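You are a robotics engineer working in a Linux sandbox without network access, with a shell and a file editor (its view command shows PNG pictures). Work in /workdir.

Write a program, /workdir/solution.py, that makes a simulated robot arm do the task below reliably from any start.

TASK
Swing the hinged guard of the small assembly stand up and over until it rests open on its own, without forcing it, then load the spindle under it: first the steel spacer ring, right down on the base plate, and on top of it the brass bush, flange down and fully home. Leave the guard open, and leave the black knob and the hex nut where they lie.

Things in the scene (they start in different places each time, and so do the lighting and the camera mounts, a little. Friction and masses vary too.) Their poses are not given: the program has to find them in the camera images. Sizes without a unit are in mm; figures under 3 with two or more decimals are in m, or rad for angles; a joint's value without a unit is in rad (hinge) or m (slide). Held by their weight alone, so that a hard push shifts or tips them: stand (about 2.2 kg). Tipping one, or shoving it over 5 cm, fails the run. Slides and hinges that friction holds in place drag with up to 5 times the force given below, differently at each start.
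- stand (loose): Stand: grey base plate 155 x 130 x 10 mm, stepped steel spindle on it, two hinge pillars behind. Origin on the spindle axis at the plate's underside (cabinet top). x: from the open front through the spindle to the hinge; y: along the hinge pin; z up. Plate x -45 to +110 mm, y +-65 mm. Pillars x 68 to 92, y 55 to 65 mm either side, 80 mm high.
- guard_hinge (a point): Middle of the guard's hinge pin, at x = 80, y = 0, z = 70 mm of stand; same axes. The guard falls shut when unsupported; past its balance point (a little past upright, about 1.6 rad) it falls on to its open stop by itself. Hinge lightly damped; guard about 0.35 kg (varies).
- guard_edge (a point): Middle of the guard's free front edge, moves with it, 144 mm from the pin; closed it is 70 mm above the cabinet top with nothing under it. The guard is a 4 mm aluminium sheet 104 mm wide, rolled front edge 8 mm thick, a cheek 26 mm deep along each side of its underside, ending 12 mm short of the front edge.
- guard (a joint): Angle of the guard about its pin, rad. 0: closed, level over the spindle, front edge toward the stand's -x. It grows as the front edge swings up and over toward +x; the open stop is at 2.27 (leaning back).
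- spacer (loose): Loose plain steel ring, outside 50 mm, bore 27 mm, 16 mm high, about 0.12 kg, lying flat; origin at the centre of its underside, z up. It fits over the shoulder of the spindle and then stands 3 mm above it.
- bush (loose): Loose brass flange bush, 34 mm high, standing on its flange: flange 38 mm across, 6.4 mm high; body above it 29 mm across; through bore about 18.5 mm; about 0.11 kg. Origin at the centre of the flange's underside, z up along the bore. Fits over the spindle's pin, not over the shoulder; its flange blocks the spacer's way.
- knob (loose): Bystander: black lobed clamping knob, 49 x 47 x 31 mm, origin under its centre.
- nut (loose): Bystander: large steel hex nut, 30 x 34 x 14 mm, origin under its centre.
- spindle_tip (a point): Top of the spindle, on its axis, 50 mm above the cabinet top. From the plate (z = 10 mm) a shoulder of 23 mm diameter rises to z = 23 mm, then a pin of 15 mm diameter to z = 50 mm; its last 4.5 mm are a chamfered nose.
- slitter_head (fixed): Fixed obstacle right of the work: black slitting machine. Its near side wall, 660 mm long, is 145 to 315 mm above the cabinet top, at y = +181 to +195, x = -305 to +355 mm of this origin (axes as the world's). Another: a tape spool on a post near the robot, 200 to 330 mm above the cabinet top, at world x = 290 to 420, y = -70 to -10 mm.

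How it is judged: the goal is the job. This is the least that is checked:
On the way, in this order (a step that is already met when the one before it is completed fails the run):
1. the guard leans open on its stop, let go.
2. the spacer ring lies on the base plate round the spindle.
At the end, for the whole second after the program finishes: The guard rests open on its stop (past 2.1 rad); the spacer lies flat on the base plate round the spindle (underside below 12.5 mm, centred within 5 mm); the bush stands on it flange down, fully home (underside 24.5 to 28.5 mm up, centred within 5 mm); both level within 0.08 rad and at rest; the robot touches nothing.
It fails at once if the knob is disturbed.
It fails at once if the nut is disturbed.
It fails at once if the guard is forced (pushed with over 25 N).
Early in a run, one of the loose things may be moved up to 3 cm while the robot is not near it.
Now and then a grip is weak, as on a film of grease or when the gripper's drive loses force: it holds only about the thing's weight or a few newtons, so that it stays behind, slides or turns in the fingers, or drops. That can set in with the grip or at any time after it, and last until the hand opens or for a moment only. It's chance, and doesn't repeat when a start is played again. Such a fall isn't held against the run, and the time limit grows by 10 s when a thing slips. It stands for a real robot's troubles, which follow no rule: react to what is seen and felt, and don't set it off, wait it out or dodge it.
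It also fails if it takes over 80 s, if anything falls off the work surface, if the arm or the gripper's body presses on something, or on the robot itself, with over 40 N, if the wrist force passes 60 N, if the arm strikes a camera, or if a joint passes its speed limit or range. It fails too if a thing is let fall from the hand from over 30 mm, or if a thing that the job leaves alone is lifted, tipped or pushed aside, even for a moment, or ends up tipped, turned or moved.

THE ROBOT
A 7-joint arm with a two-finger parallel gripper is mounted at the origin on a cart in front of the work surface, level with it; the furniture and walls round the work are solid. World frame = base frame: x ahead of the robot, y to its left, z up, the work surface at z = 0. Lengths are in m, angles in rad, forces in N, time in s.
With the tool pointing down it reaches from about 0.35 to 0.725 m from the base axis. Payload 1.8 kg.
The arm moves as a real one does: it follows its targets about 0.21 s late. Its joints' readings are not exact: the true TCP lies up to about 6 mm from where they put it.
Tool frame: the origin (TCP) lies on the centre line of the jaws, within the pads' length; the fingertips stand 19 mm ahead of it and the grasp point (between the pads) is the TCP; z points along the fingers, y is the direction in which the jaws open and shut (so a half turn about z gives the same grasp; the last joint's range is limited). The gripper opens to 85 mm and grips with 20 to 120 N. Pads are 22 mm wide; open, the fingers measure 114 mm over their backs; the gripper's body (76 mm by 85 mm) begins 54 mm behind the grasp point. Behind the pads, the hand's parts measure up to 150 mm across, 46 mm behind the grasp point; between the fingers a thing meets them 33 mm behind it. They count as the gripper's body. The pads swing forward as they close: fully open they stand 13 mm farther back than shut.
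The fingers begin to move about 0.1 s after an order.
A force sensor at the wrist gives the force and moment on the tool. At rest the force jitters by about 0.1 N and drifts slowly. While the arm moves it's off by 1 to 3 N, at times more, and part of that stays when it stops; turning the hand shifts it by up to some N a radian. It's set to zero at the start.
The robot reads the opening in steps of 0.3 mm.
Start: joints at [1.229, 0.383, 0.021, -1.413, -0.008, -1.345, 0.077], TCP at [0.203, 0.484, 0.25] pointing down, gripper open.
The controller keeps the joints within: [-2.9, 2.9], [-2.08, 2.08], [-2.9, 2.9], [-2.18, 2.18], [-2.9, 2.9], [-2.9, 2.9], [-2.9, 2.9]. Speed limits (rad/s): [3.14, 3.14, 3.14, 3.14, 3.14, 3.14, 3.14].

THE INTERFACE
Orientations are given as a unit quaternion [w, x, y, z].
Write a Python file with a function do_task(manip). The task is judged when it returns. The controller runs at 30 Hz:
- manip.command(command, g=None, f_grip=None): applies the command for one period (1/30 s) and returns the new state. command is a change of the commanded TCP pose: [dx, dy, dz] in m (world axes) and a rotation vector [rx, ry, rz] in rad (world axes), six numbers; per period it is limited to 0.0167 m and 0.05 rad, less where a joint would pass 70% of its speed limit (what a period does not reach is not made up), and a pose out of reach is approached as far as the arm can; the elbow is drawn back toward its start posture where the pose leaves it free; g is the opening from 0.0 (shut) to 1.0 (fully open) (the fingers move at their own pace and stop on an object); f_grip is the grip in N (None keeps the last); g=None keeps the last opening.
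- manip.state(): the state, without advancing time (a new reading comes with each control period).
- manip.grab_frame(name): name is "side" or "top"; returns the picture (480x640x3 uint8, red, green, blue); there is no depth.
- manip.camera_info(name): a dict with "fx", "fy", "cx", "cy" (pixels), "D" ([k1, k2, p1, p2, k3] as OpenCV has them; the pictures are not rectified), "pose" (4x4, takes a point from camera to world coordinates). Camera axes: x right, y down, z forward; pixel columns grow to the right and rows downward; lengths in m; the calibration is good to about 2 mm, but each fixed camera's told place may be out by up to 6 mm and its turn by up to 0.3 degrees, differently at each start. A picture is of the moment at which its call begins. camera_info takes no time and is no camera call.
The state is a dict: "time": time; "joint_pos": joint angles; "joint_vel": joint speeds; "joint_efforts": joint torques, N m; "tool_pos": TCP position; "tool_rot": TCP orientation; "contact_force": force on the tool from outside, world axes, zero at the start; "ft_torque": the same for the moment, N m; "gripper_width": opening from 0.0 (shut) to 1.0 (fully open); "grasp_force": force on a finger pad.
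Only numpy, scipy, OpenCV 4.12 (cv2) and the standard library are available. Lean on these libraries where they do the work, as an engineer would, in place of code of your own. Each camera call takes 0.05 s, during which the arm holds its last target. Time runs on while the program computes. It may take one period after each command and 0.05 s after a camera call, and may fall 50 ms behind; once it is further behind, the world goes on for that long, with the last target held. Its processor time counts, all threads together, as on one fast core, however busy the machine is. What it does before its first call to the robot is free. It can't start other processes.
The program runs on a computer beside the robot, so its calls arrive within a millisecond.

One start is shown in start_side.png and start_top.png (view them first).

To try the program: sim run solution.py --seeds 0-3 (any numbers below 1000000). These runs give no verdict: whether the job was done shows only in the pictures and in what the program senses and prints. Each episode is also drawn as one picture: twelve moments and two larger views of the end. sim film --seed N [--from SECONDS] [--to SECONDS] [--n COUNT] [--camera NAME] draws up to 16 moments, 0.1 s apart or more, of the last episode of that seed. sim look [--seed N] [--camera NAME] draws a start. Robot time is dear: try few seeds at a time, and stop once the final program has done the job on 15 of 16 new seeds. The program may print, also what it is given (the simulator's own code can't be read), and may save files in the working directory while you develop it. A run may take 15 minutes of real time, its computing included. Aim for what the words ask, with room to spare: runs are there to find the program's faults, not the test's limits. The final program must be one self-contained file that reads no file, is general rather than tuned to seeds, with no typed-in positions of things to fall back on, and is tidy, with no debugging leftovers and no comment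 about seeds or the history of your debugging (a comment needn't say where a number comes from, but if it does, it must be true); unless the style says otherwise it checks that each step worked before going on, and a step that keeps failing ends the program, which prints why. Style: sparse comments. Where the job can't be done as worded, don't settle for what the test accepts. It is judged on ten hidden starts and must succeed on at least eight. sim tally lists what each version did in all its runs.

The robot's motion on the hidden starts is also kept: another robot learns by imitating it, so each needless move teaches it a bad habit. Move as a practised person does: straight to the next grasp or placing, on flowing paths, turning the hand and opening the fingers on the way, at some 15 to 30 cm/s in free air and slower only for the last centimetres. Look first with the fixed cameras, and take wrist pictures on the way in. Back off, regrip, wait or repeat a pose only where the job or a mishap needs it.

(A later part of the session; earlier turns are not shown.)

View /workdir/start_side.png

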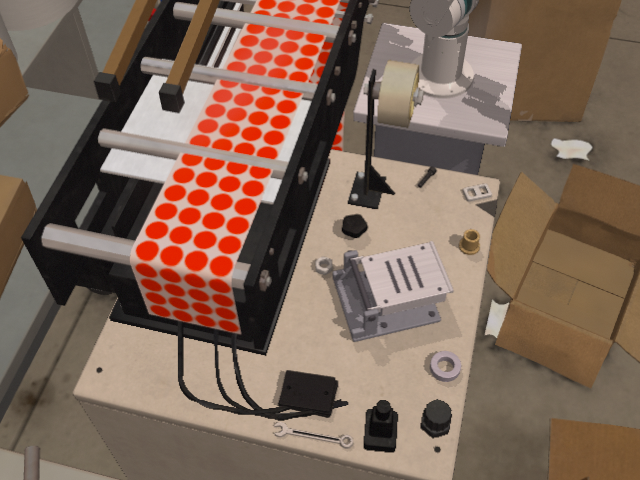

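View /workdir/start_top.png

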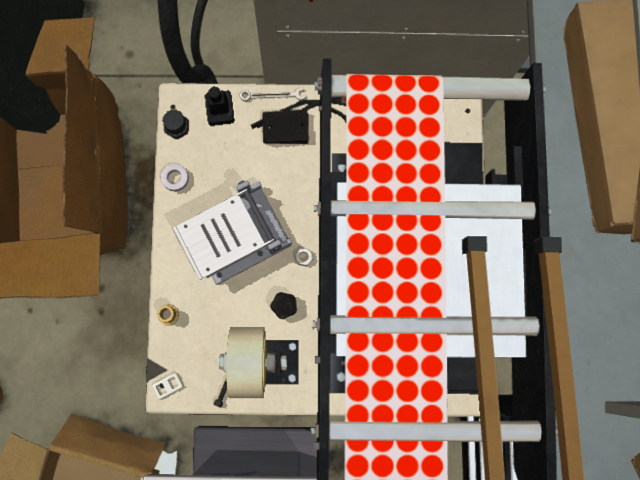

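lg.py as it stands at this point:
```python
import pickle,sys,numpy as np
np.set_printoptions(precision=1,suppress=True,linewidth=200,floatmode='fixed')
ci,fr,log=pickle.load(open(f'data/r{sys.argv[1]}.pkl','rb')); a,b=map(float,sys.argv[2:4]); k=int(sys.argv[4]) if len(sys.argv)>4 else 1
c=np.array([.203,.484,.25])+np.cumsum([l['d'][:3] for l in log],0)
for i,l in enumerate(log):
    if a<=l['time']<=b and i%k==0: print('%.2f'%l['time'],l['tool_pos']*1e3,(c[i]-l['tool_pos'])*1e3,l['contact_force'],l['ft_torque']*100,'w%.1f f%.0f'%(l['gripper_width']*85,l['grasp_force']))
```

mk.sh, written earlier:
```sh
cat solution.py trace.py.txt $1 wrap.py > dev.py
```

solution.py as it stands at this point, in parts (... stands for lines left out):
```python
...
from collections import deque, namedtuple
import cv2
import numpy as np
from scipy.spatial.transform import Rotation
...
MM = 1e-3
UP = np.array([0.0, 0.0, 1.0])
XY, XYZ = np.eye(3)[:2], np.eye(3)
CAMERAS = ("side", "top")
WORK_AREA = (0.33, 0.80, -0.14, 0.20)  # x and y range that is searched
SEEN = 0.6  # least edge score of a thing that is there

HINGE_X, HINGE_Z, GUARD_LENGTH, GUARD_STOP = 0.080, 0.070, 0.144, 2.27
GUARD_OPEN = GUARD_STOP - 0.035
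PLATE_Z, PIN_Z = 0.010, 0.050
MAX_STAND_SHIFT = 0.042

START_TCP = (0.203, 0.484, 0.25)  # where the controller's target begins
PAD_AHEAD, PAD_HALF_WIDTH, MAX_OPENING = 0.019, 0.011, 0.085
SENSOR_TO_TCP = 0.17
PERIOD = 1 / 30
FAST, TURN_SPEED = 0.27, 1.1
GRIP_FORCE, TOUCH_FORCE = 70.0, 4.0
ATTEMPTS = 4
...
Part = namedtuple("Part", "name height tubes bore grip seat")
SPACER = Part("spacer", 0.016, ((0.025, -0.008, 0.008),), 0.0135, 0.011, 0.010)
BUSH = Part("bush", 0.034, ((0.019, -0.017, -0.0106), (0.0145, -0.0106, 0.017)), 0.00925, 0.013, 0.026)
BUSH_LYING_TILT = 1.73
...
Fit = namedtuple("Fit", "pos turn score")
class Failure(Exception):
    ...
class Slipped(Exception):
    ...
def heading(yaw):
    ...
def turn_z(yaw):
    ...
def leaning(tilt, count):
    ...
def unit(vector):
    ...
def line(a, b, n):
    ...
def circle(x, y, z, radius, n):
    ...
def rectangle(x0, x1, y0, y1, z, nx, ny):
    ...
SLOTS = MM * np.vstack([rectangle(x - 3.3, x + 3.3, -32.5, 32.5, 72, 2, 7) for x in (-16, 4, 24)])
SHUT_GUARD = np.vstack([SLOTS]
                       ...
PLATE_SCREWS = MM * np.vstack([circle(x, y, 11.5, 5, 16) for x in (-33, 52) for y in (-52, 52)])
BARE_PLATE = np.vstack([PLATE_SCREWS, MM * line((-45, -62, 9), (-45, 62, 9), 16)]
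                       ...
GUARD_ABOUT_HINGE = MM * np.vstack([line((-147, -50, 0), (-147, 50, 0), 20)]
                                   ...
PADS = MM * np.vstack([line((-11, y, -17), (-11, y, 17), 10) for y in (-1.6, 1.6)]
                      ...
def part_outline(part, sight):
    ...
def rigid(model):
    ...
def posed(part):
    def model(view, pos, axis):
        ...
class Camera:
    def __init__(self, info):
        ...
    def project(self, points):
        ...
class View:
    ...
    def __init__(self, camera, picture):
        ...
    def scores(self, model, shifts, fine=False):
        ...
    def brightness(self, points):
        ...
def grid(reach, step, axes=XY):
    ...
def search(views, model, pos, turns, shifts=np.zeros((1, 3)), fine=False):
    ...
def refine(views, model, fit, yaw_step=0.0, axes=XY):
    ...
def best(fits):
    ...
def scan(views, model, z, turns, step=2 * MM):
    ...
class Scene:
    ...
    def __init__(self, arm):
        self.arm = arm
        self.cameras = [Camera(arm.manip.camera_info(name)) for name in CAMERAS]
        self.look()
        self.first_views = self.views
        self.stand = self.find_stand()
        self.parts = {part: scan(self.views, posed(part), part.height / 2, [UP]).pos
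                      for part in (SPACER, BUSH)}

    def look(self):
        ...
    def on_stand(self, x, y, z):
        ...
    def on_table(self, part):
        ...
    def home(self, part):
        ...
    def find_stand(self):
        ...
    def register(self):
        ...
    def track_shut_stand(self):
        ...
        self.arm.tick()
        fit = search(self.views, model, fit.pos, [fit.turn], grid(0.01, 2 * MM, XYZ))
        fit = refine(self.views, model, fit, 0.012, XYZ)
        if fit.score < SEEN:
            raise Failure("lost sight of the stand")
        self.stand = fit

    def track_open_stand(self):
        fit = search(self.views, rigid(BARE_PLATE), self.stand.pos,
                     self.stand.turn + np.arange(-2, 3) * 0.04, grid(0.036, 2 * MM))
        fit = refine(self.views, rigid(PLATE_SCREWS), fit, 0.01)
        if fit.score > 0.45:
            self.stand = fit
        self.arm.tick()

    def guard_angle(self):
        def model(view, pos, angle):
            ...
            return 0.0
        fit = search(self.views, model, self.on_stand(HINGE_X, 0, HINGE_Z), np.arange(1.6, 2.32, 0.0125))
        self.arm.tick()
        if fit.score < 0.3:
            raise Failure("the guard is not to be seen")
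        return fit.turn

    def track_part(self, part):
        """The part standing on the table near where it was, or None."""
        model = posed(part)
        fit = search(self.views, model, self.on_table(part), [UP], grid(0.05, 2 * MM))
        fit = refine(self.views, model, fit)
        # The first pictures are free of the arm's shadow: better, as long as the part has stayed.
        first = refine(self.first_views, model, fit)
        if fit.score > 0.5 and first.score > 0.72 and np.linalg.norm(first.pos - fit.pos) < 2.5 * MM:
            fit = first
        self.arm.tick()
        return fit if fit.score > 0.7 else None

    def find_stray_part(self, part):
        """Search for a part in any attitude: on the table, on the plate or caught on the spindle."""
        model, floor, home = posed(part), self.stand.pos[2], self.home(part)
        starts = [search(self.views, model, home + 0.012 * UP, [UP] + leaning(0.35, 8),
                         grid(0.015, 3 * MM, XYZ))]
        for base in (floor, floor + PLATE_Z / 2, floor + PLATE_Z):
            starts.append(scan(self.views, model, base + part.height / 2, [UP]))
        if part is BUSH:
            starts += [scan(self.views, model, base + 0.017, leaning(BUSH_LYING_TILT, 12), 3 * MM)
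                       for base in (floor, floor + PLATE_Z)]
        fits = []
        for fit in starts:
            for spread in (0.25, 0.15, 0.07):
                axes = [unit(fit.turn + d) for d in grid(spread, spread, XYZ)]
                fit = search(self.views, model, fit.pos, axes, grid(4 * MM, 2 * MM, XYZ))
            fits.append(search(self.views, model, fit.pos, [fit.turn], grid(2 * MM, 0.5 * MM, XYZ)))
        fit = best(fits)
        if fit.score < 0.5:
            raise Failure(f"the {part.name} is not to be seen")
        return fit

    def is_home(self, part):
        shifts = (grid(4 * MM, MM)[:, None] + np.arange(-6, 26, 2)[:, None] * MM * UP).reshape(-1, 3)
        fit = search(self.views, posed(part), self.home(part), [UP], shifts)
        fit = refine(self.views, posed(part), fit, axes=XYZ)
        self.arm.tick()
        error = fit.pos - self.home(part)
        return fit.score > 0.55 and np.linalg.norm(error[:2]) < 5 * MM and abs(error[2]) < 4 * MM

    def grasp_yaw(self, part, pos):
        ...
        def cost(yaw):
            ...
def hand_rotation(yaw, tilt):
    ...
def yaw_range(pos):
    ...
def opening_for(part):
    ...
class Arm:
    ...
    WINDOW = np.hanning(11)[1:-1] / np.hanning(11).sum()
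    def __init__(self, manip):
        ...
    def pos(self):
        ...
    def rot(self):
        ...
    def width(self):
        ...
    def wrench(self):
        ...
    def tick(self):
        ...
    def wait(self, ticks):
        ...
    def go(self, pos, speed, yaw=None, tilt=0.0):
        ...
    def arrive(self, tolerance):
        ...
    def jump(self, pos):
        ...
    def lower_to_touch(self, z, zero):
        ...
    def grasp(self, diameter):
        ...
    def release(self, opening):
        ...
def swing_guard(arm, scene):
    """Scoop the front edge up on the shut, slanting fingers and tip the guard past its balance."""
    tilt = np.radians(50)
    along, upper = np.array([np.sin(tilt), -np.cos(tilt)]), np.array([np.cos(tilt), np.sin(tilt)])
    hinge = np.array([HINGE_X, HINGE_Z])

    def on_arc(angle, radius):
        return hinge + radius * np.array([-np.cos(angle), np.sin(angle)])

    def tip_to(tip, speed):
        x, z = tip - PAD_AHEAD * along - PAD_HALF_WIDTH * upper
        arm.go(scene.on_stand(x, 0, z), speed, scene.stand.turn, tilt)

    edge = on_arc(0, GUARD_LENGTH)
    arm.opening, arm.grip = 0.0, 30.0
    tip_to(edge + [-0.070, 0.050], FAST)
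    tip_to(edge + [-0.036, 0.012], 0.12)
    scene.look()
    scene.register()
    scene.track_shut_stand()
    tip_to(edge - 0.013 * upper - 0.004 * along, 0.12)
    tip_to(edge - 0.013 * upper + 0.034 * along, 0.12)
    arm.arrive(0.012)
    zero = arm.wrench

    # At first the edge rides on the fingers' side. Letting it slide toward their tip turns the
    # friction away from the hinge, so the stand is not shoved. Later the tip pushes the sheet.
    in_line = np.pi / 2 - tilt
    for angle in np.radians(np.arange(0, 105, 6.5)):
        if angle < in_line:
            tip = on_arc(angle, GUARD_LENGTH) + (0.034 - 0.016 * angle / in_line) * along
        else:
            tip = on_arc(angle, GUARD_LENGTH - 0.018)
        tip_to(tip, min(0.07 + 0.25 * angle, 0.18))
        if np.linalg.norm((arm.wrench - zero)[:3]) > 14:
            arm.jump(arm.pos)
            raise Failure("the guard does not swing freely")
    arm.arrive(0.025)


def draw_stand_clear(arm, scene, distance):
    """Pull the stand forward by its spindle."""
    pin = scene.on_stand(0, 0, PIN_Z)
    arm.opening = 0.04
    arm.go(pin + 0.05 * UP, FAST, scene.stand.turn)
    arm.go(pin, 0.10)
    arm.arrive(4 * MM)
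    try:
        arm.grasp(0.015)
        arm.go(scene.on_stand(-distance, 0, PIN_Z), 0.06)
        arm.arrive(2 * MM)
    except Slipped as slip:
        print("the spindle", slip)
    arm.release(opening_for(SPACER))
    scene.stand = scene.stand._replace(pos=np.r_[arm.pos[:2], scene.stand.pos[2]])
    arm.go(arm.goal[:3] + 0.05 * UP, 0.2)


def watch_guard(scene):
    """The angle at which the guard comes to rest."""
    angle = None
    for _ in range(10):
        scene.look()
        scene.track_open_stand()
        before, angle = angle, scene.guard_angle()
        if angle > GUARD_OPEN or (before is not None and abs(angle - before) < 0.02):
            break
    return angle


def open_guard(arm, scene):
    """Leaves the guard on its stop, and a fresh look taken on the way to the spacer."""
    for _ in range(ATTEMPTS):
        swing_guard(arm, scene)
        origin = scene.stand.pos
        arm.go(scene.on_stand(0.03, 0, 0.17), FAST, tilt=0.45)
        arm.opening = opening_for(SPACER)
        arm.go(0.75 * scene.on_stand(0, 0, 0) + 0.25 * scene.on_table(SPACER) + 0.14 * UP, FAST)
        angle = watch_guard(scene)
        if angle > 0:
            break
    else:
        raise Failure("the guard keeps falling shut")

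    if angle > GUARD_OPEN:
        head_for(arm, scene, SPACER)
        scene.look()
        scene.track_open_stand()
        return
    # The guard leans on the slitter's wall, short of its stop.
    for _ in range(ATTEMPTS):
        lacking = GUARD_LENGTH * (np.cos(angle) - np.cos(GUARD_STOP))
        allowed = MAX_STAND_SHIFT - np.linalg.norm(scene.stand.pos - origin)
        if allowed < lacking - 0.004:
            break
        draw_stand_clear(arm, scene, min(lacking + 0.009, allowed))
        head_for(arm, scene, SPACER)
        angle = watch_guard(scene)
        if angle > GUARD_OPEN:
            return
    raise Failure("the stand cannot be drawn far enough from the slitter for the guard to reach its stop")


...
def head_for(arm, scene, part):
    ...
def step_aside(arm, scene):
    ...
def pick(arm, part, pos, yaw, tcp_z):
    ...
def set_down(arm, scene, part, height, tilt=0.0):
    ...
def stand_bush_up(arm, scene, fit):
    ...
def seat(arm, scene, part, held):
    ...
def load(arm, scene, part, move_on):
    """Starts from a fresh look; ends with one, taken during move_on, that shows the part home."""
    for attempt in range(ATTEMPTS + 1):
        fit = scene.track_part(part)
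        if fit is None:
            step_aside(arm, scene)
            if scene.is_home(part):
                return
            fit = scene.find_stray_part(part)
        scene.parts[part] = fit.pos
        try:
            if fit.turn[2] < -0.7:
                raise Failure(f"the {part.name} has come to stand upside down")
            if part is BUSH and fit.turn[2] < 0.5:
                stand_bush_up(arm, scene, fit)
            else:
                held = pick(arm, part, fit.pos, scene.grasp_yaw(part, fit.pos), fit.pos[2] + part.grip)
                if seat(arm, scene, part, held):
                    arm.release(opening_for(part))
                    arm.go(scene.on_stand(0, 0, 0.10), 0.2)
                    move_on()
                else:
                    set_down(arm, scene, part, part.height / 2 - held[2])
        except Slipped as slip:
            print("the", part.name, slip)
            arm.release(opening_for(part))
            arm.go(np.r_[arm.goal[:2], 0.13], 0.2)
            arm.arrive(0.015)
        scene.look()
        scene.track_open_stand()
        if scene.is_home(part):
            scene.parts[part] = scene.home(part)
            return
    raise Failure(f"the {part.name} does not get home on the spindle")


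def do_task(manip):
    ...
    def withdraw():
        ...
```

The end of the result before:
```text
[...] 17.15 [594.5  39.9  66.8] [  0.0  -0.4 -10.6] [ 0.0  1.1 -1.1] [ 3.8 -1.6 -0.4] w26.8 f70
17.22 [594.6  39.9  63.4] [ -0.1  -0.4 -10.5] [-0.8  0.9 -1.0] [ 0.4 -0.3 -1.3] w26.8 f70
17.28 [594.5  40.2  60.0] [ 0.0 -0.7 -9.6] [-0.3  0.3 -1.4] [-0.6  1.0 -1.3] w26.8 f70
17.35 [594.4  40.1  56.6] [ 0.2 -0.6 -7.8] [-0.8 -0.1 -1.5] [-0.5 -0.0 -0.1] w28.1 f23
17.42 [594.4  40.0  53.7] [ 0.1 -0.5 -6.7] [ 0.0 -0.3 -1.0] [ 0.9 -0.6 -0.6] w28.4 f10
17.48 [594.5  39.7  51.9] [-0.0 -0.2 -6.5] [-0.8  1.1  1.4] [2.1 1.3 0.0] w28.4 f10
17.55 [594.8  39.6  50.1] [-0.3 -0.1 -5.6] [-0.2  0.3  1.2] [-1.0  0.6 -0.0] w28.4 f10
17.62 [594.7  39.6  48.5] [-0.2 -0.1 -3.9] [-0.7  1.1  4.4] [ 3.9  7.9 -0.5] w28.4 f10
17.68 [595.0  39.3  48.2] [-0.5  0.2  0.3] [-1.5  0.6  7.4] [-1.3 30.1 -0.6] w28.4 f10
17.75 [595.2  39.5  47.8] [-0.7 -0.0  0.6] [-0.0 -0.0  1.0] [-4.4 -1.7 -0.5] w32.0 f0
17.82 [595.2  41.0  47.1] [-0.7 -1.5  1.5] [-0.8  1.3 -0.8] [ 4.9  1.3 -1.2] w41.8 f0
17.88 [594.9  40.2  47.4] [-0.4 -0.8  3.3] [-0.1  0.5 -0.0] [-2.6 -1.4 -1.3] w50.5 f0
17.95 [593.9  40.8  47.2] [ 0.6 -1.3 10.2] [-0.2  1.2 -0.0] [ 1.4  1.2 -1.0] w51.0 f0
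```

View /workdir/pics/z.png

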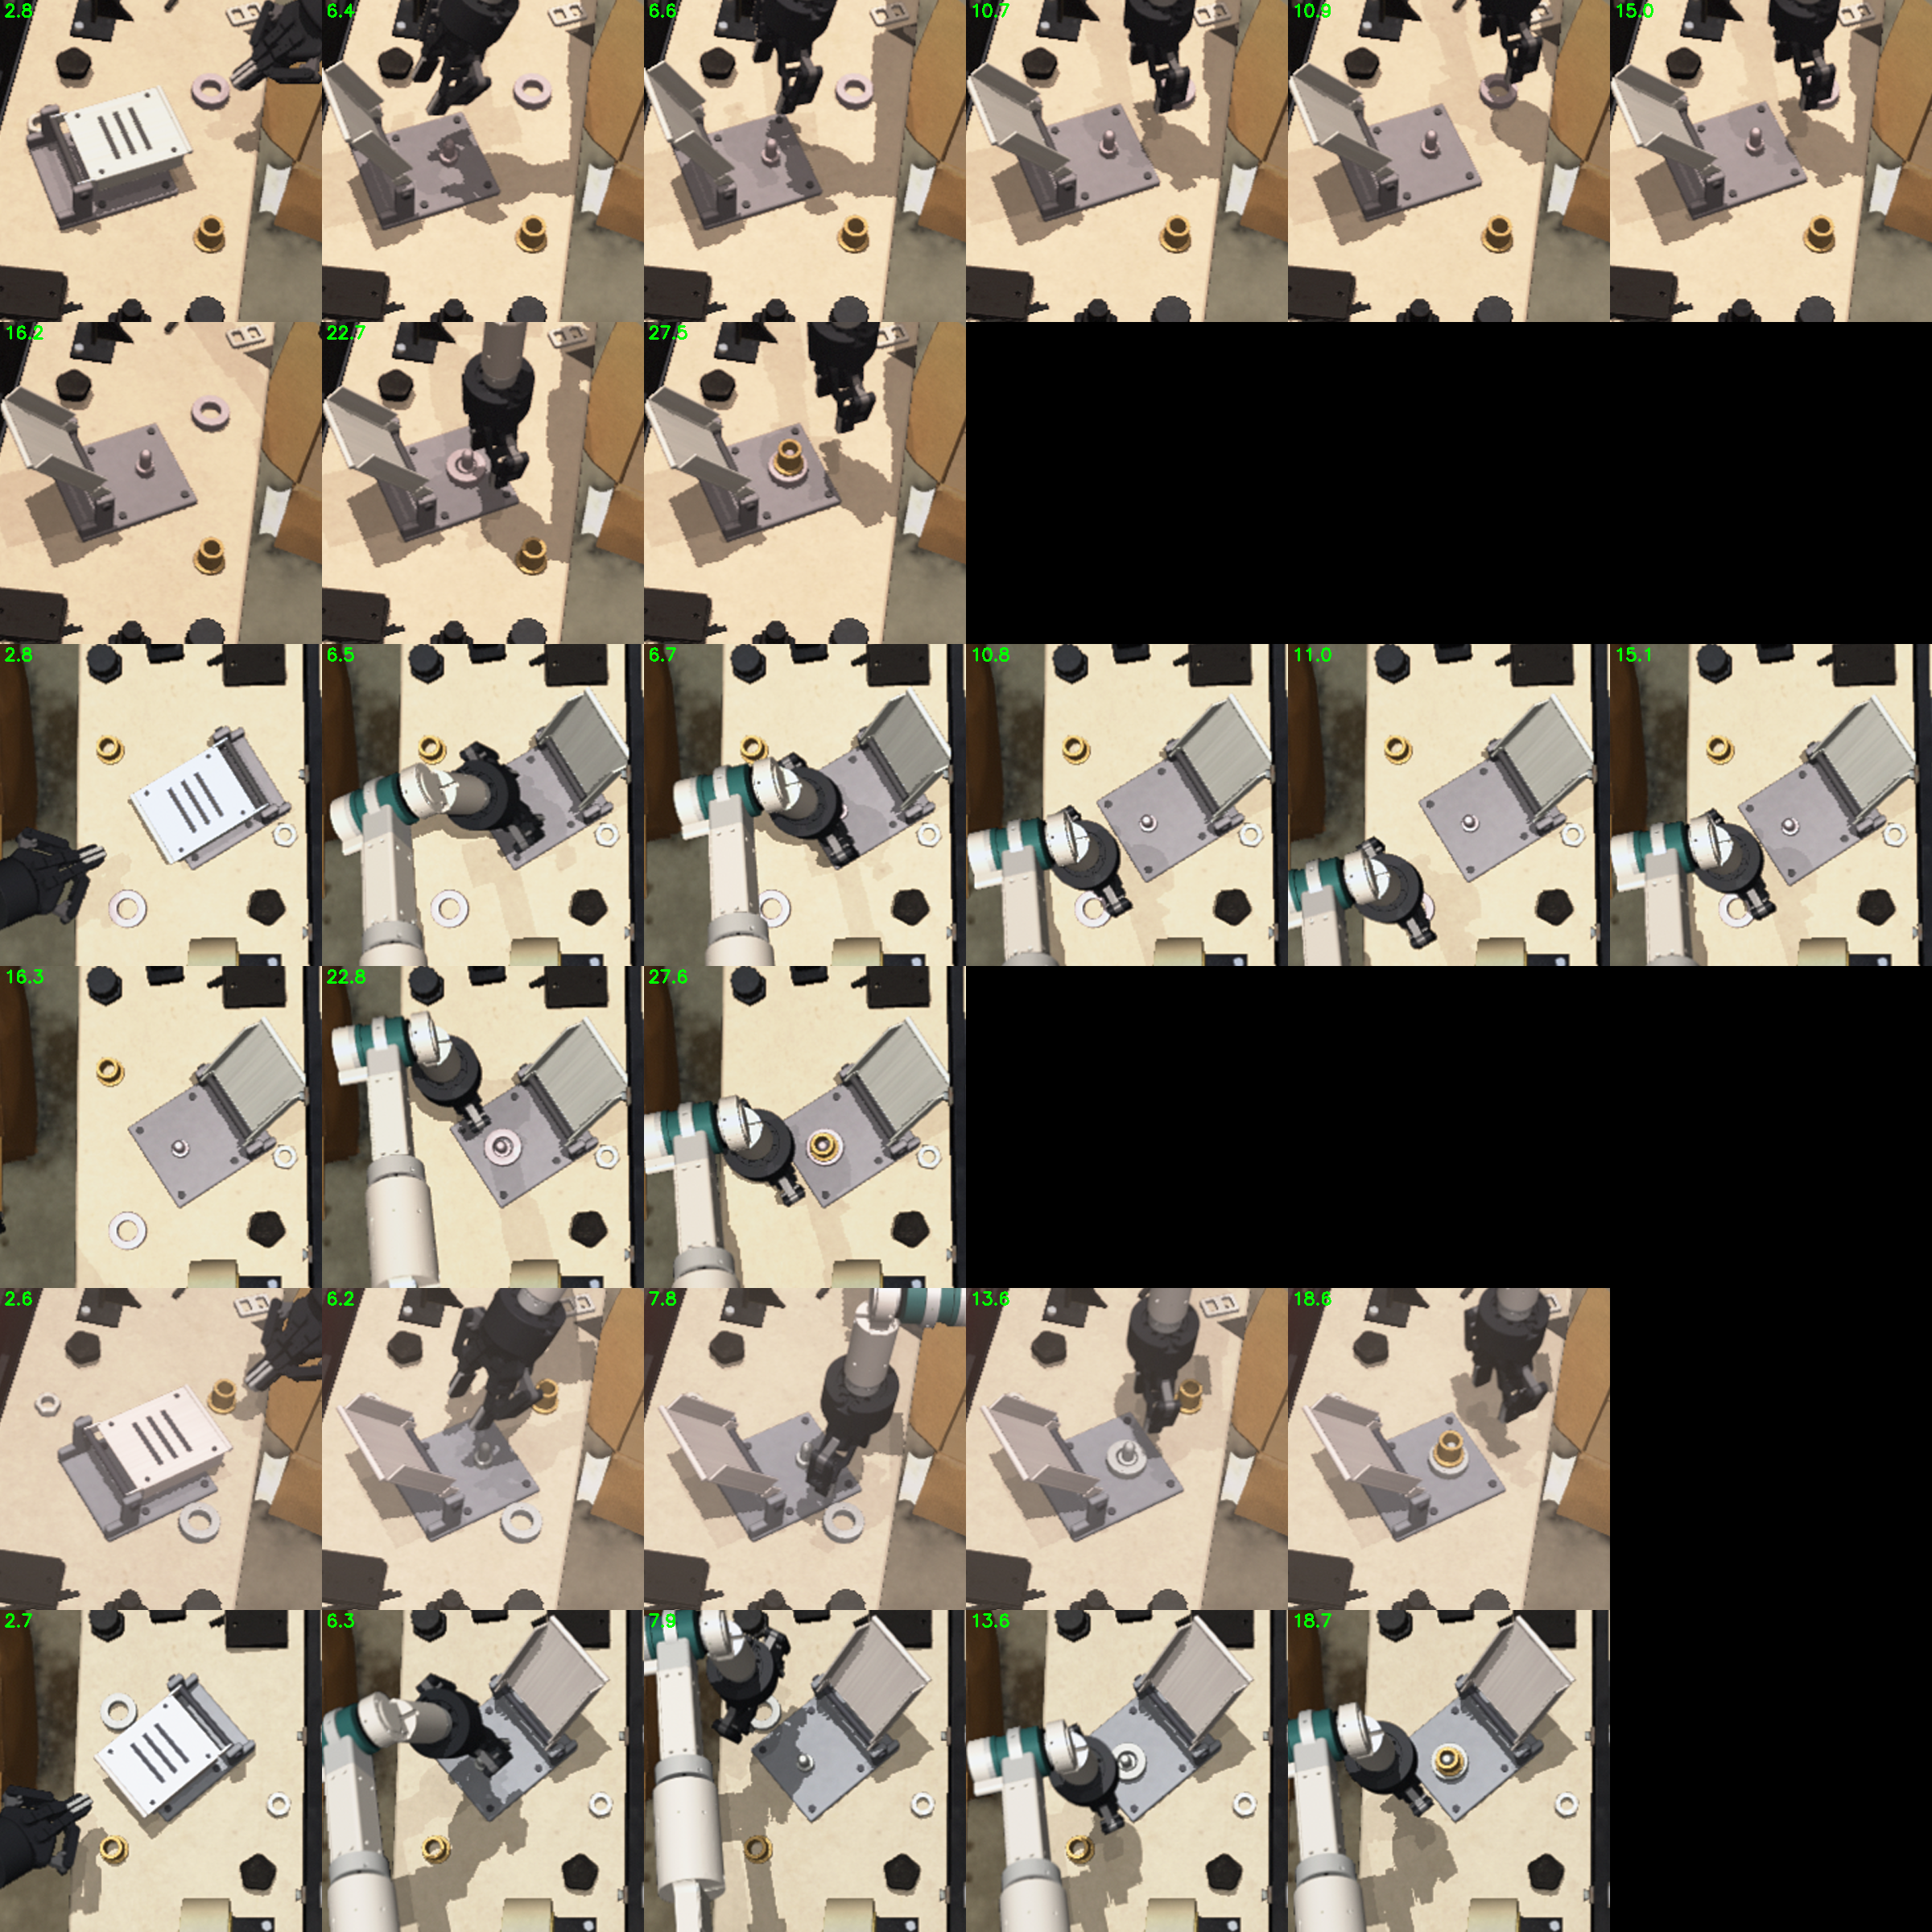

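```bash
cd /workdir; python3 - <<'E'
s=open('solution.py').read()
def sub(a,b,new):
    global s
    i=s.index(a); j=s.index(b,i); s=s[:i]+new+s[j:]
def rep(a,b):
    global s
    assert s.count(a)==1,a
    s=s.replace(a,b)
sub('def draw_stand_clear','def watch_guard','''def draw_stand_clear(arm, scene, distance):
    """Pull the stand by its spindle, forward and away from the slitter."""
    pin = scene.on_stand(0, 0, PIN_Z)
    direction = unit(np.array([0, 0.5, 0]) - heading(scene.stand.turn))
    arm.opening = 0.04
    arm.go(pin + 0.045 * UP, FAST, scene.stand.turn)
    arm.go(pin, 0.10)
    arm.arrive(5 * MM)
    try:
        arm.grasp(0.015)
        # The arm gives way under the load, so the target runs ahead until the hand has got there.
        for step in range(1, 46):
            moved = (arm.pos - pin) * [1, 1, 0]
            if moved @ direction > distance - 3 * MM:
                break
            drift = moved - (moved @ direction) * direction
            arm.jump(pin + step * 0.07 * PERIOD * direction - 2 * drift)
            arm.tick()
        arm.jump(arm.pos)
        arm.wait(4)
        scene.stand = scene.stand._replace(pos=np.r_[arm.pos[:2], scene.stand.pos[2]])
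    except Slipped as slip:
        print("the spindle", slip)
        arm.jump(arm.pos)
    arm.release(opening_for(SPACER))
    arm.go(arm.goal[:3] + 0.055 * UP, 0.2)


''')
sub('    def track_part','    def find_stray_part','''    def track_part(self, part):
        """The part standing on the table near where it was, or None."""
        model, known = posed(part), self.on_table(part)
        fit = refine(self.views, model, search(self.views, model, known, [UP], grid(0.05, 2 * MM)))
        glimpse = refine(self.views, model, Fit(known, UP, 0.0))
        self.arm.tick()
        # A glimpse past the arm will do to confirm an earlier, clearer sight.
        stayed = glimpse.score > 0.45 and np.linalg.norm(glimpse.pos - known) < 2.5 * MM
        if part in self.untouched and stayed and fit.score < glimpse.score + 0.15:
            return glimpse._replace(pos=known)
        if fit.score < 0.7:
            return None
        self.parts[part] = fit.pos
        return fit

''')
rep('''                      for part in (SPACER, BUSH)}
''','''                      for part in (SPACER, BUSH)}
        self.untouched = {SPACER, BUSH}
''')
rep('''    def track_open_stand(self):''','''    def remeasure_parts(self):
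        """Measure again, with the registered cameras, in the pictures free of the arm and its shadow."""
        for part in self.parts:
            fit = search(self.first_views, posed(part), self.on_table(part), [UP], grid(0.016, 2 * MM))
            self.parts[part] = refine(self.first_views, posed(part), fit).pos

    def track_open_stand(self):''')
rep('''    tip_to(edge - 0.013 * upper + 0.034''','''    scene.remeasure_parts()
    tip_to(edge - 0.013 * upper + 0.034''')
rep('''        raise Failure("the guard keeps falling shut")
''','''        raise Failure("the guard keeps falling shut")
    for part in (SPACER, BUSH):
        scene.track_part(part)
''')
rep('''        if allowed < lacking - 0.004:''','''        if allowed < lacking - 0.006:''')
rep('''        fit = scene.track_part(part)
        if fit is None:
''','''        fit = scene.track_part(part)
        if fit is None and part in scene.untouched:
            scene.look()
            fit = scene.track_part(part)
        if fit is None:
''')
rep('''        scene.parts[part] = fit.pos
        try:''','''        scene.parts[part] = fit.pos
        scene.untouched.discard(part)
        try:''')
rep("for attempt in range(ATTEMPTS + 1)","for _ in range(ATTEMPTS + 1)")
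rep("< 5 * MM and abs(error[2]) < 4 * MM","< 6 * MM and abs(error[2]) < 4.5 * MM")
rep("GUARD_STOP - 0.035","GUARD_STOP - 0.03")
rep("MAX_STAND_SHIFT = 0.042","MAX_STAND_SHIFT = 0.044")
open('solution.py','w').write(s)
E
sh mk.sh; sim run dev.py --seeds 3-7
```

```text
seed 3: ran (92.77 s, 7.27 s of it while the program computed)
  peaks (forces smoothed over 0.04 s; joint_speed as a share of its limit): {'wrist_N': 33.11, 'joint_speed': 0.45}
  printed:
      3.0 track_shut_stand [598.5  -2.6  -2.8] -1.008 0.86
      6.6 track_open_stand [578.3  -2.1  -2.8] -1.005 0.64
      6.6 guard_angle 2.05
      6.8 track_open_stand [578.3  -1.9  -2.8] -1.008 0.71
      6.9 guard_angle 2.05
      6.9 track_part spacer [680.  112.7   5.2] [0. 0. 1.] 0.82
      6.9 track_part bush [441.8 122.   14.3] [0. 0. 1.] 0.88
      9.7 draw_stand_clear 23.7
     10.4 track_open_stand [565.1  26.3  -2.8] -1.005 0.74
     10.5 guard_angle 2.262
     10.5 track_part spacer [680.  112.7   5.2] [0. 0. 1.] 0.77
     12.4 pick [ 13.5   0.  -11.3] turn -1.00 w 46.1
     14.6 lower_to_touch gap 39.6 at [552.4  50.5]
     15.2 lower_to_touch gap 39.8 at [551.9  56.1]
     16.5 lower_to_touch gap 11.9 at [544.9  70.2]
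     17.5 lower_to_touch gap 0.5 at [541.   80.1]
     18.9 track_open_stand [565.3  26.   -2.8] -1.008 0.89
     18.9 is_home spacer False [-2.  -2.2  3.8] 0.17
     18.9 track_part spacer None
     20.0 track_open_stand [565.6  26.   -2.8] -1.008 0.88
     20.0 is_home spacer False [-3.8  1.   3.2] 0.17
     20.0 find_stray_part spacer [537.   88.    7.8] [-0.106  0.182  0.977] 0.80
     23.0 pick [ 13.8   0.  -11.2] turn -1.01 w 46.4
     26.2 lower_to_touch gap 35.1 at [552.7  50.3]
     26.7 lower_to_touch gap 35.0 at [547.5  53.3]
     28.2 lower_to_touch gap -1.0 at [537.2  74.4]
     29.5 track_open_stand [565.3  26.   -2.8] -1.008 0.89
     29.6 is_home spacer False [ 3.8 -3.5 -0.3] 0.17
     29.6 track_part spacer None
     30.6 track_open_stand [565.6  26.   -2.8] -1.008 0.88
     30.7 is_home spacer False [ 3.5 -3.5 -0.3] 0.17
     30.7 find_stray_part spacer [543.5  65.5  10.8] [-0.065  0.     0.998] 0.72
     33.8 pick [ 10.3   0.  -12.4] turn -1.01 w 46.7
     37.3 lower_to_touch gap 8.2 at [556.4  42.7]
     38.1 lower_to_touch gap 8.3 at [554.6  42.7]
     38.8 lower_to_touch gap 8.5 at [551.7  48.6]
     39.6 lower_to_touch gap 8.5 at [549.8  58.2]
     41.3 track_open_stand [555.1  50.8  -2.8] -1.045 0.81
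     41.4 is_home spacer True [2.8 1.5 1.2] 0.69
     41.4 track_part bush [441.8 122.   14.3] [0. 0. 1.] 0.77
     43.2 pick [ 10.5   0.  -12.9] turn -1.04 w 26.0
     45.4 lower_to_touch gap 22.8 at [546.2  70.2]
     45.9 lower_to_touch gap 22.7 at [546.3  70.6]
     46.7 lower_to_touch gap 22.6 at [542.5  82.8]
     48.0 lower_to_touch gap -0.6 at [538.9  92.8]
     49.2 track_open_stand [555.1  50.8  -2.8] -1.041 0.89
     49.2 is_home bush False [-3.  -3.8 -3.8] 0.64
     49.2 track_part bush None
     50.2 track_open_stand [555.1  50.8  -2.8] -1.041 0.89
     50.3 is_home bush False [-2.8 -3.8 -3.8] 0.64
     50.3 find_stray_part bush [554.   50.5   5.8] [0.139 0.    0.99 ] 0.59
     54.6 pick [ 11.6   0.  -17.7] turn -1.04 w 46.9
     57.1 lower_to_touch gap 4.5 at [545.2  71.6]
     58.2 track_open_stand [555.1  50.8  -2.8] -1.041 0.89
     58.2 is_home bush False [ 3.2 -2.3 -3.8] 0.54
     58.2 track_part bush None
     59.2 track_open_stand [555.1  50.8  -2.8] -1.041 0.89
     59.3 is_home bush False [ 3.2 -2.3 -3.8] 0.54
     59.3 find_stray_part bush [519.5 119.   12.3] [-0.346  0.926 -0.149] 0.60
     66.0 pick [-11.    0.   -5.8] turn -4.35 w 26.3
     71.3 lower_to_touch gap 9.6 at [503.5 142.7]
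     73.3 track_open_stand [555.1  50.8  -2.8] -1.041 0.89
     73.4 is_home bush False [ 3.2 -2.3 -3.8] 0.54
     73.4 track_part bush [503.1 148.5  14.3] [0. 0. 1.] 0.74
     75.3 pick [ 11.    0.  -12.4] turn -1.04 w 26.3
     77.4 lower_to_touch gap 23.1 at [546.9  70.2]
     78.0 lower_to_touch gap 23.0 at [546.6  71.3]
     79.2 lower_to_touch gap -0.2 at [541.3  85.4]
     80.4 track_open_stand [555.1  50.8  -2.8] -1.041 0.89
     80.4 is_home bush False [ 3.2 -2.3 -3.8] 0.54
     80.5 track_part bush None
     81.5 track_open_stand [555.1  50.8  -2.8] -1.041 0.89
     81.5 is_home bush False [ 3.2 -2.3 -3.8] 0.54
     81.5 find_stray_part bush [549.5  50.5  10.8] [0.346 0.    0.938] 0.56
     86.3 pick [  9.8   0.  -13.2] turn -0.65 w 46.4
     90.2 lower_to_touch gap -8.2 at [542.8  66.7]
     91.4 track_open_stand [555.1  50.8  -2.8] -1.041 0.73
     91.4 is_home bush False [ 3.2 -3.3 -3.8] 0.51
    stopped: the bush does not get home on the spindle
    rec 3896030
seed 4: ran (19.7 s, 0.33 s of it while the program computed)
  peaks (forces smoothed over 0.04 s; joint_speed as a share of its limit): {'wrist_N': 14.07, 'joint_speed': 1.05}
  printed:
      2.8 track_shut_stand [572.9  15.8  -4. ] -0.878 0.83
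      6.5 track_open_stand [563.4  32.   -4. ] -0.875 0.67
      6.5 guard_angle 2.275
      6.6 track_part spacer [441.5 127.    4. ] [0. 0. 1.] 0.81
      6.6 track_part bush [677.8 113.2  13. ] [0. 0. 1.] 0.83
      7.3 track_open_stand [563.4  31.8  -4. ] -0.878 0.89
      7.3 track_part spacer [441.5 127.    4. ] [0. 0. 1.] 0.87
      8.8 pick [ -0.3   0.  -12.1] turn -0.88 w 46.7
     11.2 lower_to_touch gap 12.0 at [563.6  31.6]
     12.2 lower_to_touch gap -0.5 at [564.6  32.7]
     13.5 track_open_stand [563.4  32.   -4. ] -0.875 0.81
     13.5 is_home spacer True [ 0.2 -0.8 -1. ] 0.61
     13.5 track_part bush [677.8 113.2  13. ] [0. 0. 1.] 0.86
     14.9 pick [ -0.    0.  -14.1] turn -0.87 w 26.6
     17.2 lower_to_touch gap 0.4 at [563.6  32.2]
     18.3 track_open_stand [563.4  32.   -4. ] -0.875 0.64
     18.4 is_home bush True [-0.5 -0.3 -0.8] 0.89
     18.4 guard_angle 2.275
    rec 3902708
seed 5: ran (62.73 s, 1.76 s of it while the program computed)
  peaks (forces smoothed over 0.04 s; joint_speed as a share of its limit): {'wrist_N': 16.48, 'joint_speed': 0.35}
  printed:
      2.9 track_shut_stand [583.2  -3.5  -4.8] -1.037 0.87
      6.5 track_open_stand [583.   -2.7  -4.8] -1.033 0.81
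      6.5 guard_angle 2.037
      6.7 track_open_stand [583.   -2.5  -4.8] -1.033 0.80
      6.8 guard_angle 2.037
      6.8 track_part spacer [454.5  88.8   3.3] [0. 0. 1.] 0.83
      6.8 track_part bush [670.8 113.7  12.2] [0. 0. 1.] 0.86
      9.7 draw_stand_clear 36.9
     10.4 track_open_stand [566.4  35.2  -4.8] -1.046 0.79
     10.4 guard_angle 2.262
     10.5 track_part spacer [454.5  88.8   3.3] [0. 0. 1.] 0.73
     12.4 pick [ 14.1   0.  -11.2] turn -1.05 w 45.6
     14.5 lower_to_touch gap 38.8 at [556.8  62.1]
     15.0 lower_to_touch gap 38.2 at [557.4  63. ]
     15.6 lower_to_touch gap 38.3 at [556.7  67.3]
     17.1 lower_to_touch gap -0.3 at [553.5  85.6]
     18.4 track_open_stand [566.2  35.4  -4.8] -1.039 0.74
     18.4 is_home spacer False [-3.   0.   3.8] 0.13
     18.5 track_part spacer None
     19.7 track_open_stand [566.4  35.2  -4.8] -1.046 0.89
     19.8 is_home spacer False [-1.8 -2.3  3.8] 0.14
     19.8 find_stray_part spacer [564.5  73.   12.8] [-0.121 -0.065  0.991] 0.80
     22.9 pick [ 13.6   0.  -11.4] turn -1.05 w 45.6
     25.7 lower_to_touch gap 39.0 at [556.8  61.5]
     26.2 lower_to_touch gap 38.3 at [558.   61.4]
     27.5 lower_to_touch gap 11.7 at [554.4  82.3]
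     28.1 lower_to_touch gap 10.1 at [554.5  84.1]
     29.8 track_open_stand [566.2  35.2  -4.8] -1.043 0.72
     29.9 is_home spacer False [-2.  -1.   3.2] 0.25
     29.9 track_part spacer [552.  102.    3.3] [0. 0. 1.] 0.76
     32.2 pick [ 14.3   0.  -11.3] turn -1.04 w 46.1
     35.5 lower_to_touch gap 30.3 at [556.   61.9]
     36.1 lower_to_touch gap 28.6 at [555.4  63.2]
     36.9 lower_to_touch gap 29.0 at [553.   78.1]
     37.5 lower_to_touch gap 27.4 at [552.1  88.2]
     40.2 lower_to_touch gap 9.6 at [515.1 131.9]
     41.4 track_open_stand [566.2  35.2  -4.8] -1.043 0.72
     41.4 is_home spacer False [-2.5 -0.3 -1.3] 0.09
     41.5 track_part spacer None
     42.4 track_open_stand [566.2  35.2  -4.8] -1.043 0.72
     42.5 is_home spacer False [-2.2  0.  -0.8] 0.09
     42.5 find_stray_part spacer [516.  138.5   8.8] [-0.106  0.236  0.966] 0.78
     45.3 pick [ 14.6   0.  -10.8] turn -1.04 w 46.4
     47.8 lower_to_touch gap 18.1 at [556.   60.9]
     48.3 lower_to_touch gap 17.6 at [556.5  61.4]
     48.9 lower_to_touch gap 18.0 at [553.2  66.7]
     49.7 lower_to_touch gap 17.8 at [553.7  85.6]
     51.4 track_open_stand [566.2  35.2  -4.8] -1.043 0.72
     51.4 is_home spacer False [ 2.8  2.3 -3.5] 0.06
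     51.5 track_part spacer None
     52.7 track_open_stand [566.2  35.2  -4.8] -1.043 0.72
     52.8 is_home spacer False [ 1.8  3.  -3.8] 0.06
     52.8 find_stray_part spacer [557.5  84.   13.8] [0.    0.121 0.993] 0.77
     55.8 pick [ 12.5   0.  -11.6] turn -1.04 w 46.7
     58.9 lower_to_touch gap 30.0 at [556.1  60.7]
     60.2 lower_to_touch gap 0.7 at [554.2  72.2]
     61.4 track_open_stand [566.2  35.2  -4.8] -1.043 0.72
     61.4 is_home spacer False [-2.5  3.8 -2.3] 0.01
    stopped: the spacer does not get home on the spindle
    rec 3646900
seed 6: ran (18.85 s, 0.32 s of it while the program computed)
  peaks (forces smoothed over 0.04 s; joint_speed as a share of its limit): {'wrist_N': 13.3, 'joint_speed': 0.37}
  printed:
      2.8 track_shut_stand [588.8  28.6  -2. ] -0.927 0.86
      6.5 track_open_stand [571.2  18.9  -2. ] -0.931 0.62
      6.5 guard_angle 2.262
      6.5 track_part spacer [690.  100.2   6. ] [0. 0. 1.] 0.83
      6.5 track_part bush [450.5 120.2  15. ] [0. 0. 1.] 0.89
      7.1 track_open_stand [571.2  18.6  -2. ] -0.927 0.87
      7.2 track_part spacer [690.  100.2   6. ] [0. 0. 1.] 0.83
      8.6 pick [  0.1   0.  -12.5] turn -0.93 w 46.9
     11.2 lower_to_touch gap 0.5 at [572.   18.6]
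     12.5 track_open_stand [571.2  18.6  -2. ] -0.927 0.86
     12.6 is_home spacer True [2.2 0.3 1.3] 0.75
     12.6 track_part bush [450.5 120.2  15. ] [0. 0. 1.] 0.83
     13.9 pick [ -0.3   0.  -14. ] turn -0.93 w 26.3
     16.3 lower_to_touch gap -0.5 at [571.5  18.8]
     17.5 track_open_stand [571.2  18.9  -2. ] -0.931 0.74
     17.5 is_home bush True [ 1.2 -0.5 -1.3] 0.88
     17.6 guard_angle 2.262
    rec 3724700
seed 7: ran (66.12 s, 1.25 s of it while the program computed)
  peaks (forces smoothed over 0.04 s; joint_speed as a share of its limit): {'wrist_N': 19.18, 'joint_speed': 0.35}
  printed:
      2.9 track_shut_stand [580.9   4.9  -3.8] -1.195 0.86
      6.5 track_open_stand [579.9   4.9  -3.8] -1.179 0.71
      6.6 guard_angle 2.075
      6.8 track_open_stand [580.1   5.1  -3.8] -1.186 0.60
      6.8 guard_angle 2.075
      6.8 track_part spacer [475.  124.5   4.2] [0. 0. 1.] 0.64
      6.9 track_part bush [695.8 116.5  13.3] [0. 0. 1.] 0.87
      9.7 draw_stand_clear 32.1
     10.4 track_open_stand [570.5  43.   -3.8] -1.189 0.90
     10.4 guard_angle 2.262
     10.5 track_part spacer [475.  124.5   4.2] [0. 0. 1.] 0.53
     12.4 pick [ 12.9   0.  -11.3] turn -1.19 w 46.4
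     14.5 lower_to_touch gap 38.8 at [563.2  68.3]
     15.0 lower_to_touch gap 37.9 at [563.3  69.4]
     15.6 lower_to_touch gap 38.7 at [561.8  75.3]
     17.1 lower_to_touch gap -0.2 at [556.8  92. ]
     18.4 track_open_stand [570.5  43.   -3.8] -1.189 0.70
     18.5 is_home spacer False [-2.5 -0.8  3.5] 0.12
     18.5 track_part spacer None
     19.9 track_open_stand [570.7  43.   -3.8] -1.189 0.90
     19.9 is_home spacer False [-1.8 -3.   3.8] 0.16
     19.9 find_stray_part spacer [562.   79.5  11.8] [-0.065  0.     0.998] 0.72
     22.9 pick [ 13.1   0.  -11.8] turn -1.19 w 46.7
     25.9 lower_to_touch gap 37.2 at [563.3  68.1]
     26.4 lower_to_touch gap 36.3 at [564.5  67.8]
     27.7 lower_to_touch gap 9.8 at [558.6  87.3]
     28.2 lower_to_touch gap 9.1 at [560.5  85.4]
     30.0 track_open_stand [573.2  40.3  -3.8] -1.199 0.72
     30.0 is_home spacer False [-3.8  3.8  2.2] 0.13
     30.1 track_part spacer [563.8  83.    4.2] [0. 0. 1.] 0.75
     32.5 pick [ 15.8   0.  -14.3] turn -1.20 w 45.4
     35.6 lower_to_touch gap 29.1 at [564.8  68.2]
     36.4 lower_to_touch gap 27.2 at [564.9  66. ]
     37.1 lower_to_touch gap 26.5 at [564.5  76. ]
     37.8 lower_to_touch gap 27.2 at [562.9  88.3]
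     40.7 lower_to_touch gap 5.0 at [535.4 141.9]
     41.9 track_open_stand [568.   73.   -3.8] -1.249 0.89
     41.9 is_home spacer False [-2.2 -1.3  3.8] 0.22
     41.9 track_part spacer None
     42.9 track_open_stand [568.   73.   -3.8] -1.249 0.89
     42.9 is_home spacer False [-2.  -1.8  3.8] 0.23
     42.9 find_stray_part spacer [542.5 130.5   8.2] [-0.099  0.274  0.956] 0.79
     45.7 pick [ 13.6   0.  -11.4] turn -1.25 w 46.7
     48.9 lower_to_touch gap 33.5 at [560.7  99. ]
     49.4 lower_to_touch gap 32.9 at [560.2 100. ]
     50.8 lower_to_touch gap -0.6 at [553.7 126.5]
     52.1 track_open_stand [568.   73.   -3.8] -1.249 0.72
     52.1 is_home spacer False [-2.  -0.3  1.8] 0.18
     52.2 track_part spacer [553.2 136.    4.2] [0. 0. 1.] 0.72
     54.6 pick [  5.3   0.  -11.2] turn -1.25 w 47.9
     57.8 lower_to_touch gap -0.4 at [565.1  80. ]
     59.0 track_open_stand [568.   73.   -3.8] -1.249 0.71
     59.0 is_home spacer True [-0.5  2.  -2.5] 0.66
     59.1 track_part bush [695.8 116.5  13.3] [0. 0. 1.] 0.85
     60.9 pick [  4.3   0.  -13.1] turn -1.25 w 26.6
     63.6 lower_to_touch gap 0.5 at [565.9  79.3]
     64.8 track_open_stand [568.   73.   -3.8] -1.249 0.88
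     64.8 is_home bush True [ 0.   2.3 -0.5] 0.89
     64.8 guard_angle 2.262
    rec 3894007
seed 3 drawn, picture: /workdir/pics/film_26_3.png
seed 4 drawn, picture: /workdir/pics/film_26_4.png
seed 5 drawn, picture: /workdir/pics/film_26_5.png
seed 6 drawn, picture: /workdir/pics/film_26_6.png
seed 7 drawn, picture: /workdir/pics/film_26_7.png
5 run
```

```bash
cd /workdir; python3 - <<'E'
import pickle,numpy as np
np.set_printoptions(precision=2,suppress=True,linewidth=200)
ci,fr,log=pickle.load(open('data/r3902708.pkl','rb'))
for l in log:
    if abs(l['joint_vel']).max()>1.15: print(l['time'],l['joint_vel'],l['joint_pos'])
E
python3 lg.py 3902708 2.6 5.6 2; sim film --seed 4 --from 2.6 --to 4.1 --n 16 --camera top;  sim film --seed 6 --from 2.6 --to 4.1 --n 16 --camera top; sim film --seed 3 --from 2.6 --to 4.1 --n 16 --camera top
```

```text
4.9333 [-0.17 -0.14 -0.16  0.16  1.16  0.38 -3.3 ] [ 0.76  0.56 -0.34 -1.94 -1.03 -0.78 -0.94]
5.9667 [-0.51 -0.23  0.69  0.24  1.18 -0.36 -1.13] [ 0.43  0.52 -0.23 -1.74 -0.84 -0.74 -1.41]
6.0 [-0.57 -0.22  0.72  0.26  1.24 -0.37 -1.15] [ 0.41  0.52 -0.21 -1.73 -0.8  -0.75 -1.45]
6.0333 [-0.6  -0.2   0.7   0.27  1.21 -0.42 -1.16] [ 0.39  0.51 -0.18 -1.72 -0.76 -0.77 -1.49]
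6.0667 [-0.61 -0.19  0.69  0.28  1.22 -0.45 -1.15] [ 0.37  0.5  -0.16 -1.71 -0.71 -0.78 -1.53]
6.1 [-0.61 -0.17  0.68  0.29  1.23 -0.46 -1.14] [ 0.35  0.5  -0.14 -1.71 -0.67 -0.8  -1.56]
6.1333 [-0.61 -0.15  0.67  0.28  1.23 -0.48 -1.11] [ 0.33  0.49 -0.12 -1.7  -0.63 -0.81 -1.6 ]
6.1667 [-0.61 -0.12  0.66  0.28  1.22 -0.52 -1.09] [ 0.31  0.49 -0.09 -1.69 -0.59 -0.83 -1.64]
6.2 [-0.6  -0.1   0.64  0.28  1.2  -0.58 -1.06] [ 0.29  0.48 -0.07 -1.68 -0.55 -0.85 -1.67]
6.2333 [-0.6  -0.09  0.6   0.27  1.2  -0.6  -1.03] [ 0.27  0.48 -0.05 -1.67 -0.51 -0.87 -1.71]
6.2667 [-0.6  -0.06  0.59  0.27  1.18 -0.52 -0.98] [ 0.25  0.48 -0.03 -1.66 -0.47 -0.89 -1.74]
2.60 [474.3 137.4 118.9] [ 11.5 -19.5 -18.5] [-0.1 -0.6  0.4] [36.8 28.9  1.4] w0.0 f0
2.72 [481.9 128.4 109.0] [  7.2 -14.5 -14.4] [0.7 0.3 0.3] [39.2 29.9  2.8] w0.0 f0
2.83 [486.9 121.6 101.5] [  5.1 -11.0 -11.9] [1.9 0.4 0.5] [38.7 29.7  2.9] w0.0 f0
2.90 [488.7 118.4  97.9] [  5.2 -10.1 -11.5] [0.7 0.8 1.5] [37.8 30.9  1.4] w0.0 f0
2.97 [490.6 115.4  94.2] [  5.1  -9.1 -10.5] [0.4 2.3 0.6] [38.1 30.6  2.8] w0.0 f0
3.03 [492.3 112.4  90.6] [  6.3  -9.1 -11.0] [ 0.2  0.3 -0.1] [38.6 31.9  1.6] w0.0 f0
3.10 [494.4 109.8  87.2] [  8.2 -10.7 -13.1] [0.1 0.3 0.6] [38.0 30.3  1.1] w0.0 f0
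3.17 [496.8 107.4  83.4] [  9.9 -12.7 -15.1] [ 1.2 -0.2  1.6] [37.7 31.8  1.2] w0.0 f0
3.23 [499.7 105.2  78.8] [ 11.2 -15.0 -16.3] [1.3 0.4 0.1] [38.7 30.9  1.5] w0.0 f0
3.30 [503.3 102.5  73.4] [ 11.7 -17.1 -16.5] [1.7 1.1 1.1] [42.8 31.0  5.4] w0.0 f0
3.37 [506.9  96.8  68.1] [ 12.2 -16.3 -16.5] [1.5 0.9 1.4] [37.4 31.0  0.9] w0.0 f0
3.43 [511.1  91.4  62.7] [ 12.1 -15.9 -16.6] [ 2.4 -0.3  0.6] [38.4 29.9  3.6] w0.0 f0
3.50 [514.7  85.9  57.0] [ 12.0 -14.5 -15.4] [0.5 0.7 0.6] [38.6 31.5  1.8] w0.0 f0
3.57 [518.4  80.3  51.5] [ 10.4 -11.5 -12.6] [1.8 0.1 1.2] [39.1 29.4  2.9] w0.0 f0
3.63 [521.3  74.7  46.3] [ 8.1 -6.6 -8.3] [ 0.5  1.0 -0.4] [40.4 32.9  0.9] w0.0 f0
3.70 [524.7  69.5  42.8] [ 4.8 -1.5 -4.8] [0.8 0.5 0.4] [40.3 30.5  2.7] w0.0 f0
3.77 [526.4  66.5  41.0] [ 3.4  1.1 -2.4] [ 0.4 -0.1  0.4] [36.4 31.8 -0.9] w0.0 f0
3.83 [528.1  67.3  39.6] [ 2.6 -0.6  0.6] [0.9 0.4 0.6] [40.9 30.0  4.2] w0.0 f0
3.90 [528.9  67.4  39.2] [ 3.3 -2.5  3.8] [ 0.4  0.4 -0.1] [41.0 31.7  2.7] w0.0 f0
3.97 [529.7  67.1  39.7] [ 3.9 -4.0  7.2] [ 0.7 -0.1  0.3] [38.5 30.0  2.9] w0.0 f0
4.03 [530.3  66.5  40.2] [ 4.0 -4.3 12.0] [ 0.6  0.1 -0.7] [41.4 32.5  1.5] w0.0 f0
4.10 [531.6  66.1  42.6] [ 2.9 -4.0 16.3] [ 0.8  0.1 -0.7] [40.1 31.4  2.1] w0.0 f0
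4.17 [532.7  65.1  47.0] [ 1.7 -2.9 19.5] [ 0.3 -1.4  0.4] [41.4 31.7  1.8] w0.0 f0
4.23 [532.9  64.8  51.9] [ 1.6 -2.7 23.1] [ 1.3  1.5 -3.7] [88.6 60.3 14.2] w0.0 f2
4.30 [533.1  64.6  59.1] [ 1.9 -3.1 25.5] [-0.1  2.5 -4.1] [90.9 65.9 11.0] w0.0 f2
4.37 [533.5  64.2  66.9] [ 2.4 -3.9 28.5] [ 0.3  2.4 -3.4] [82.6 57.4 13.8] w0.0 f1
4.43 [534.3  63.3  75.8] [ 3.1 -4.7 30.7] [ 2.1 -0.3 -2.7] [75.9 46.9 19.4] w0.0 f1
4.50 [535.0  61.9  85.5] [ 4.3 -5.7 32.0] [ 1.5  1.0 -2.7] [74.2 47.4 16.4] w0.0 f1
4.57 [535.6  60.2  95.5] [ 6.1 -6.9 32.7] [ 1.1  2.6 -3.4] [73.5 49.2 12.7] w0.0 f1
4.63 [536.9  58.1 106.0] [ 7.9 -8.4 32.6] [ 2.4  0.9 -2.3] [73.0 51.7 10.3] w0.0 f1
4.70 [538.5  55.4 116.3] [ 10.3 -10.6  32.6] [ 1.7  0.3 -2.5] [73.4 51.9  8.2] w0.0 f1
4.77 [540.7  52.2 126.5] [ 13.5 -14.0  32.6] [ 1.9 -0.7 -1.7] [73.9 55.1  6.7] w0.0 f1
4.83 [543.7  48.2 136.5] [ 17.2 -18.1  32.0] [ 2.0  1.1 -1.1] [76.2 56.2  8.0] w0.0 f1
4.90 [547.9  43.0 146.3] [ 20.5 -21.9  30.3] [ 1.7  1.0 -2.9] [77.4 57.1  9.0] w0.0 f1
4.97 [546.2  37.4 148.3] [ 30.2 -25.8  35.0] [-8.8  4.0 -7.0] [123.1 153.2 -67.9] w-0.0 f3
5.03 [556.3  27.6 161.2] [ 28.5 -26.2  27.3] [-1.5  0.5 -2.6] [ 69.2  83.0 -26.6] w-0.0 f2
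5.10 [565.9  18.2 171.5] [ 27.6 -27.4  20.8] [ 1.0  2.2 -2.3] [76.8 59.6  2.2] w-0.0 f1
5.17 [573.0  10.3 177.3] [ 29.5 -30.2  17.2] [-0.4  1.2 -2.3] [71.6 69.0 -9.4] w-0.0 f1
5.23 [581.3   3.2 182.3] [ 30.3 -34.0  12.7] [-0.5  1.9 -2.8] [ 73.5  73.6 -13.6] w-0.0 f1
5.30 [590.2  -6.9 187.4] [ 29.9 -34.3   6.8] [-1.1  2.1 -1.0] [70.5 61.4 -2.2] w-0.0 f1
5.37 [600.3 -17.7 192.1] [ 26.1 -31.0   0.9] [-1.6  1.7  0.2] [56.3 44.0  3.5] w-0.0 f1
5.43 [608.7 -28.2 193.6] [ 20.4 -23.9  -1.4] [-0.6  0.8 -1.1] [51.9 39.6  5.3] w0.0 f0
5.50 [615.9 -37.8 194.2] [ 13.7 -14.8  -2.1] [ 0.9  0.6 -0.1] [45.8 32.4  5.5] w0.0 f0
5.57 [621.2 -47.1 194.3] [ 8.1 -5.1 -2.5] [2.6 0.6 0.7] [42.2 26.8  7.5] w0.0 f0
picture: /workdir/pics/part_1_4.png
picture: /workdir/pics/part_2_6.png
picture: /workdir/pics/part_3_3.png
```

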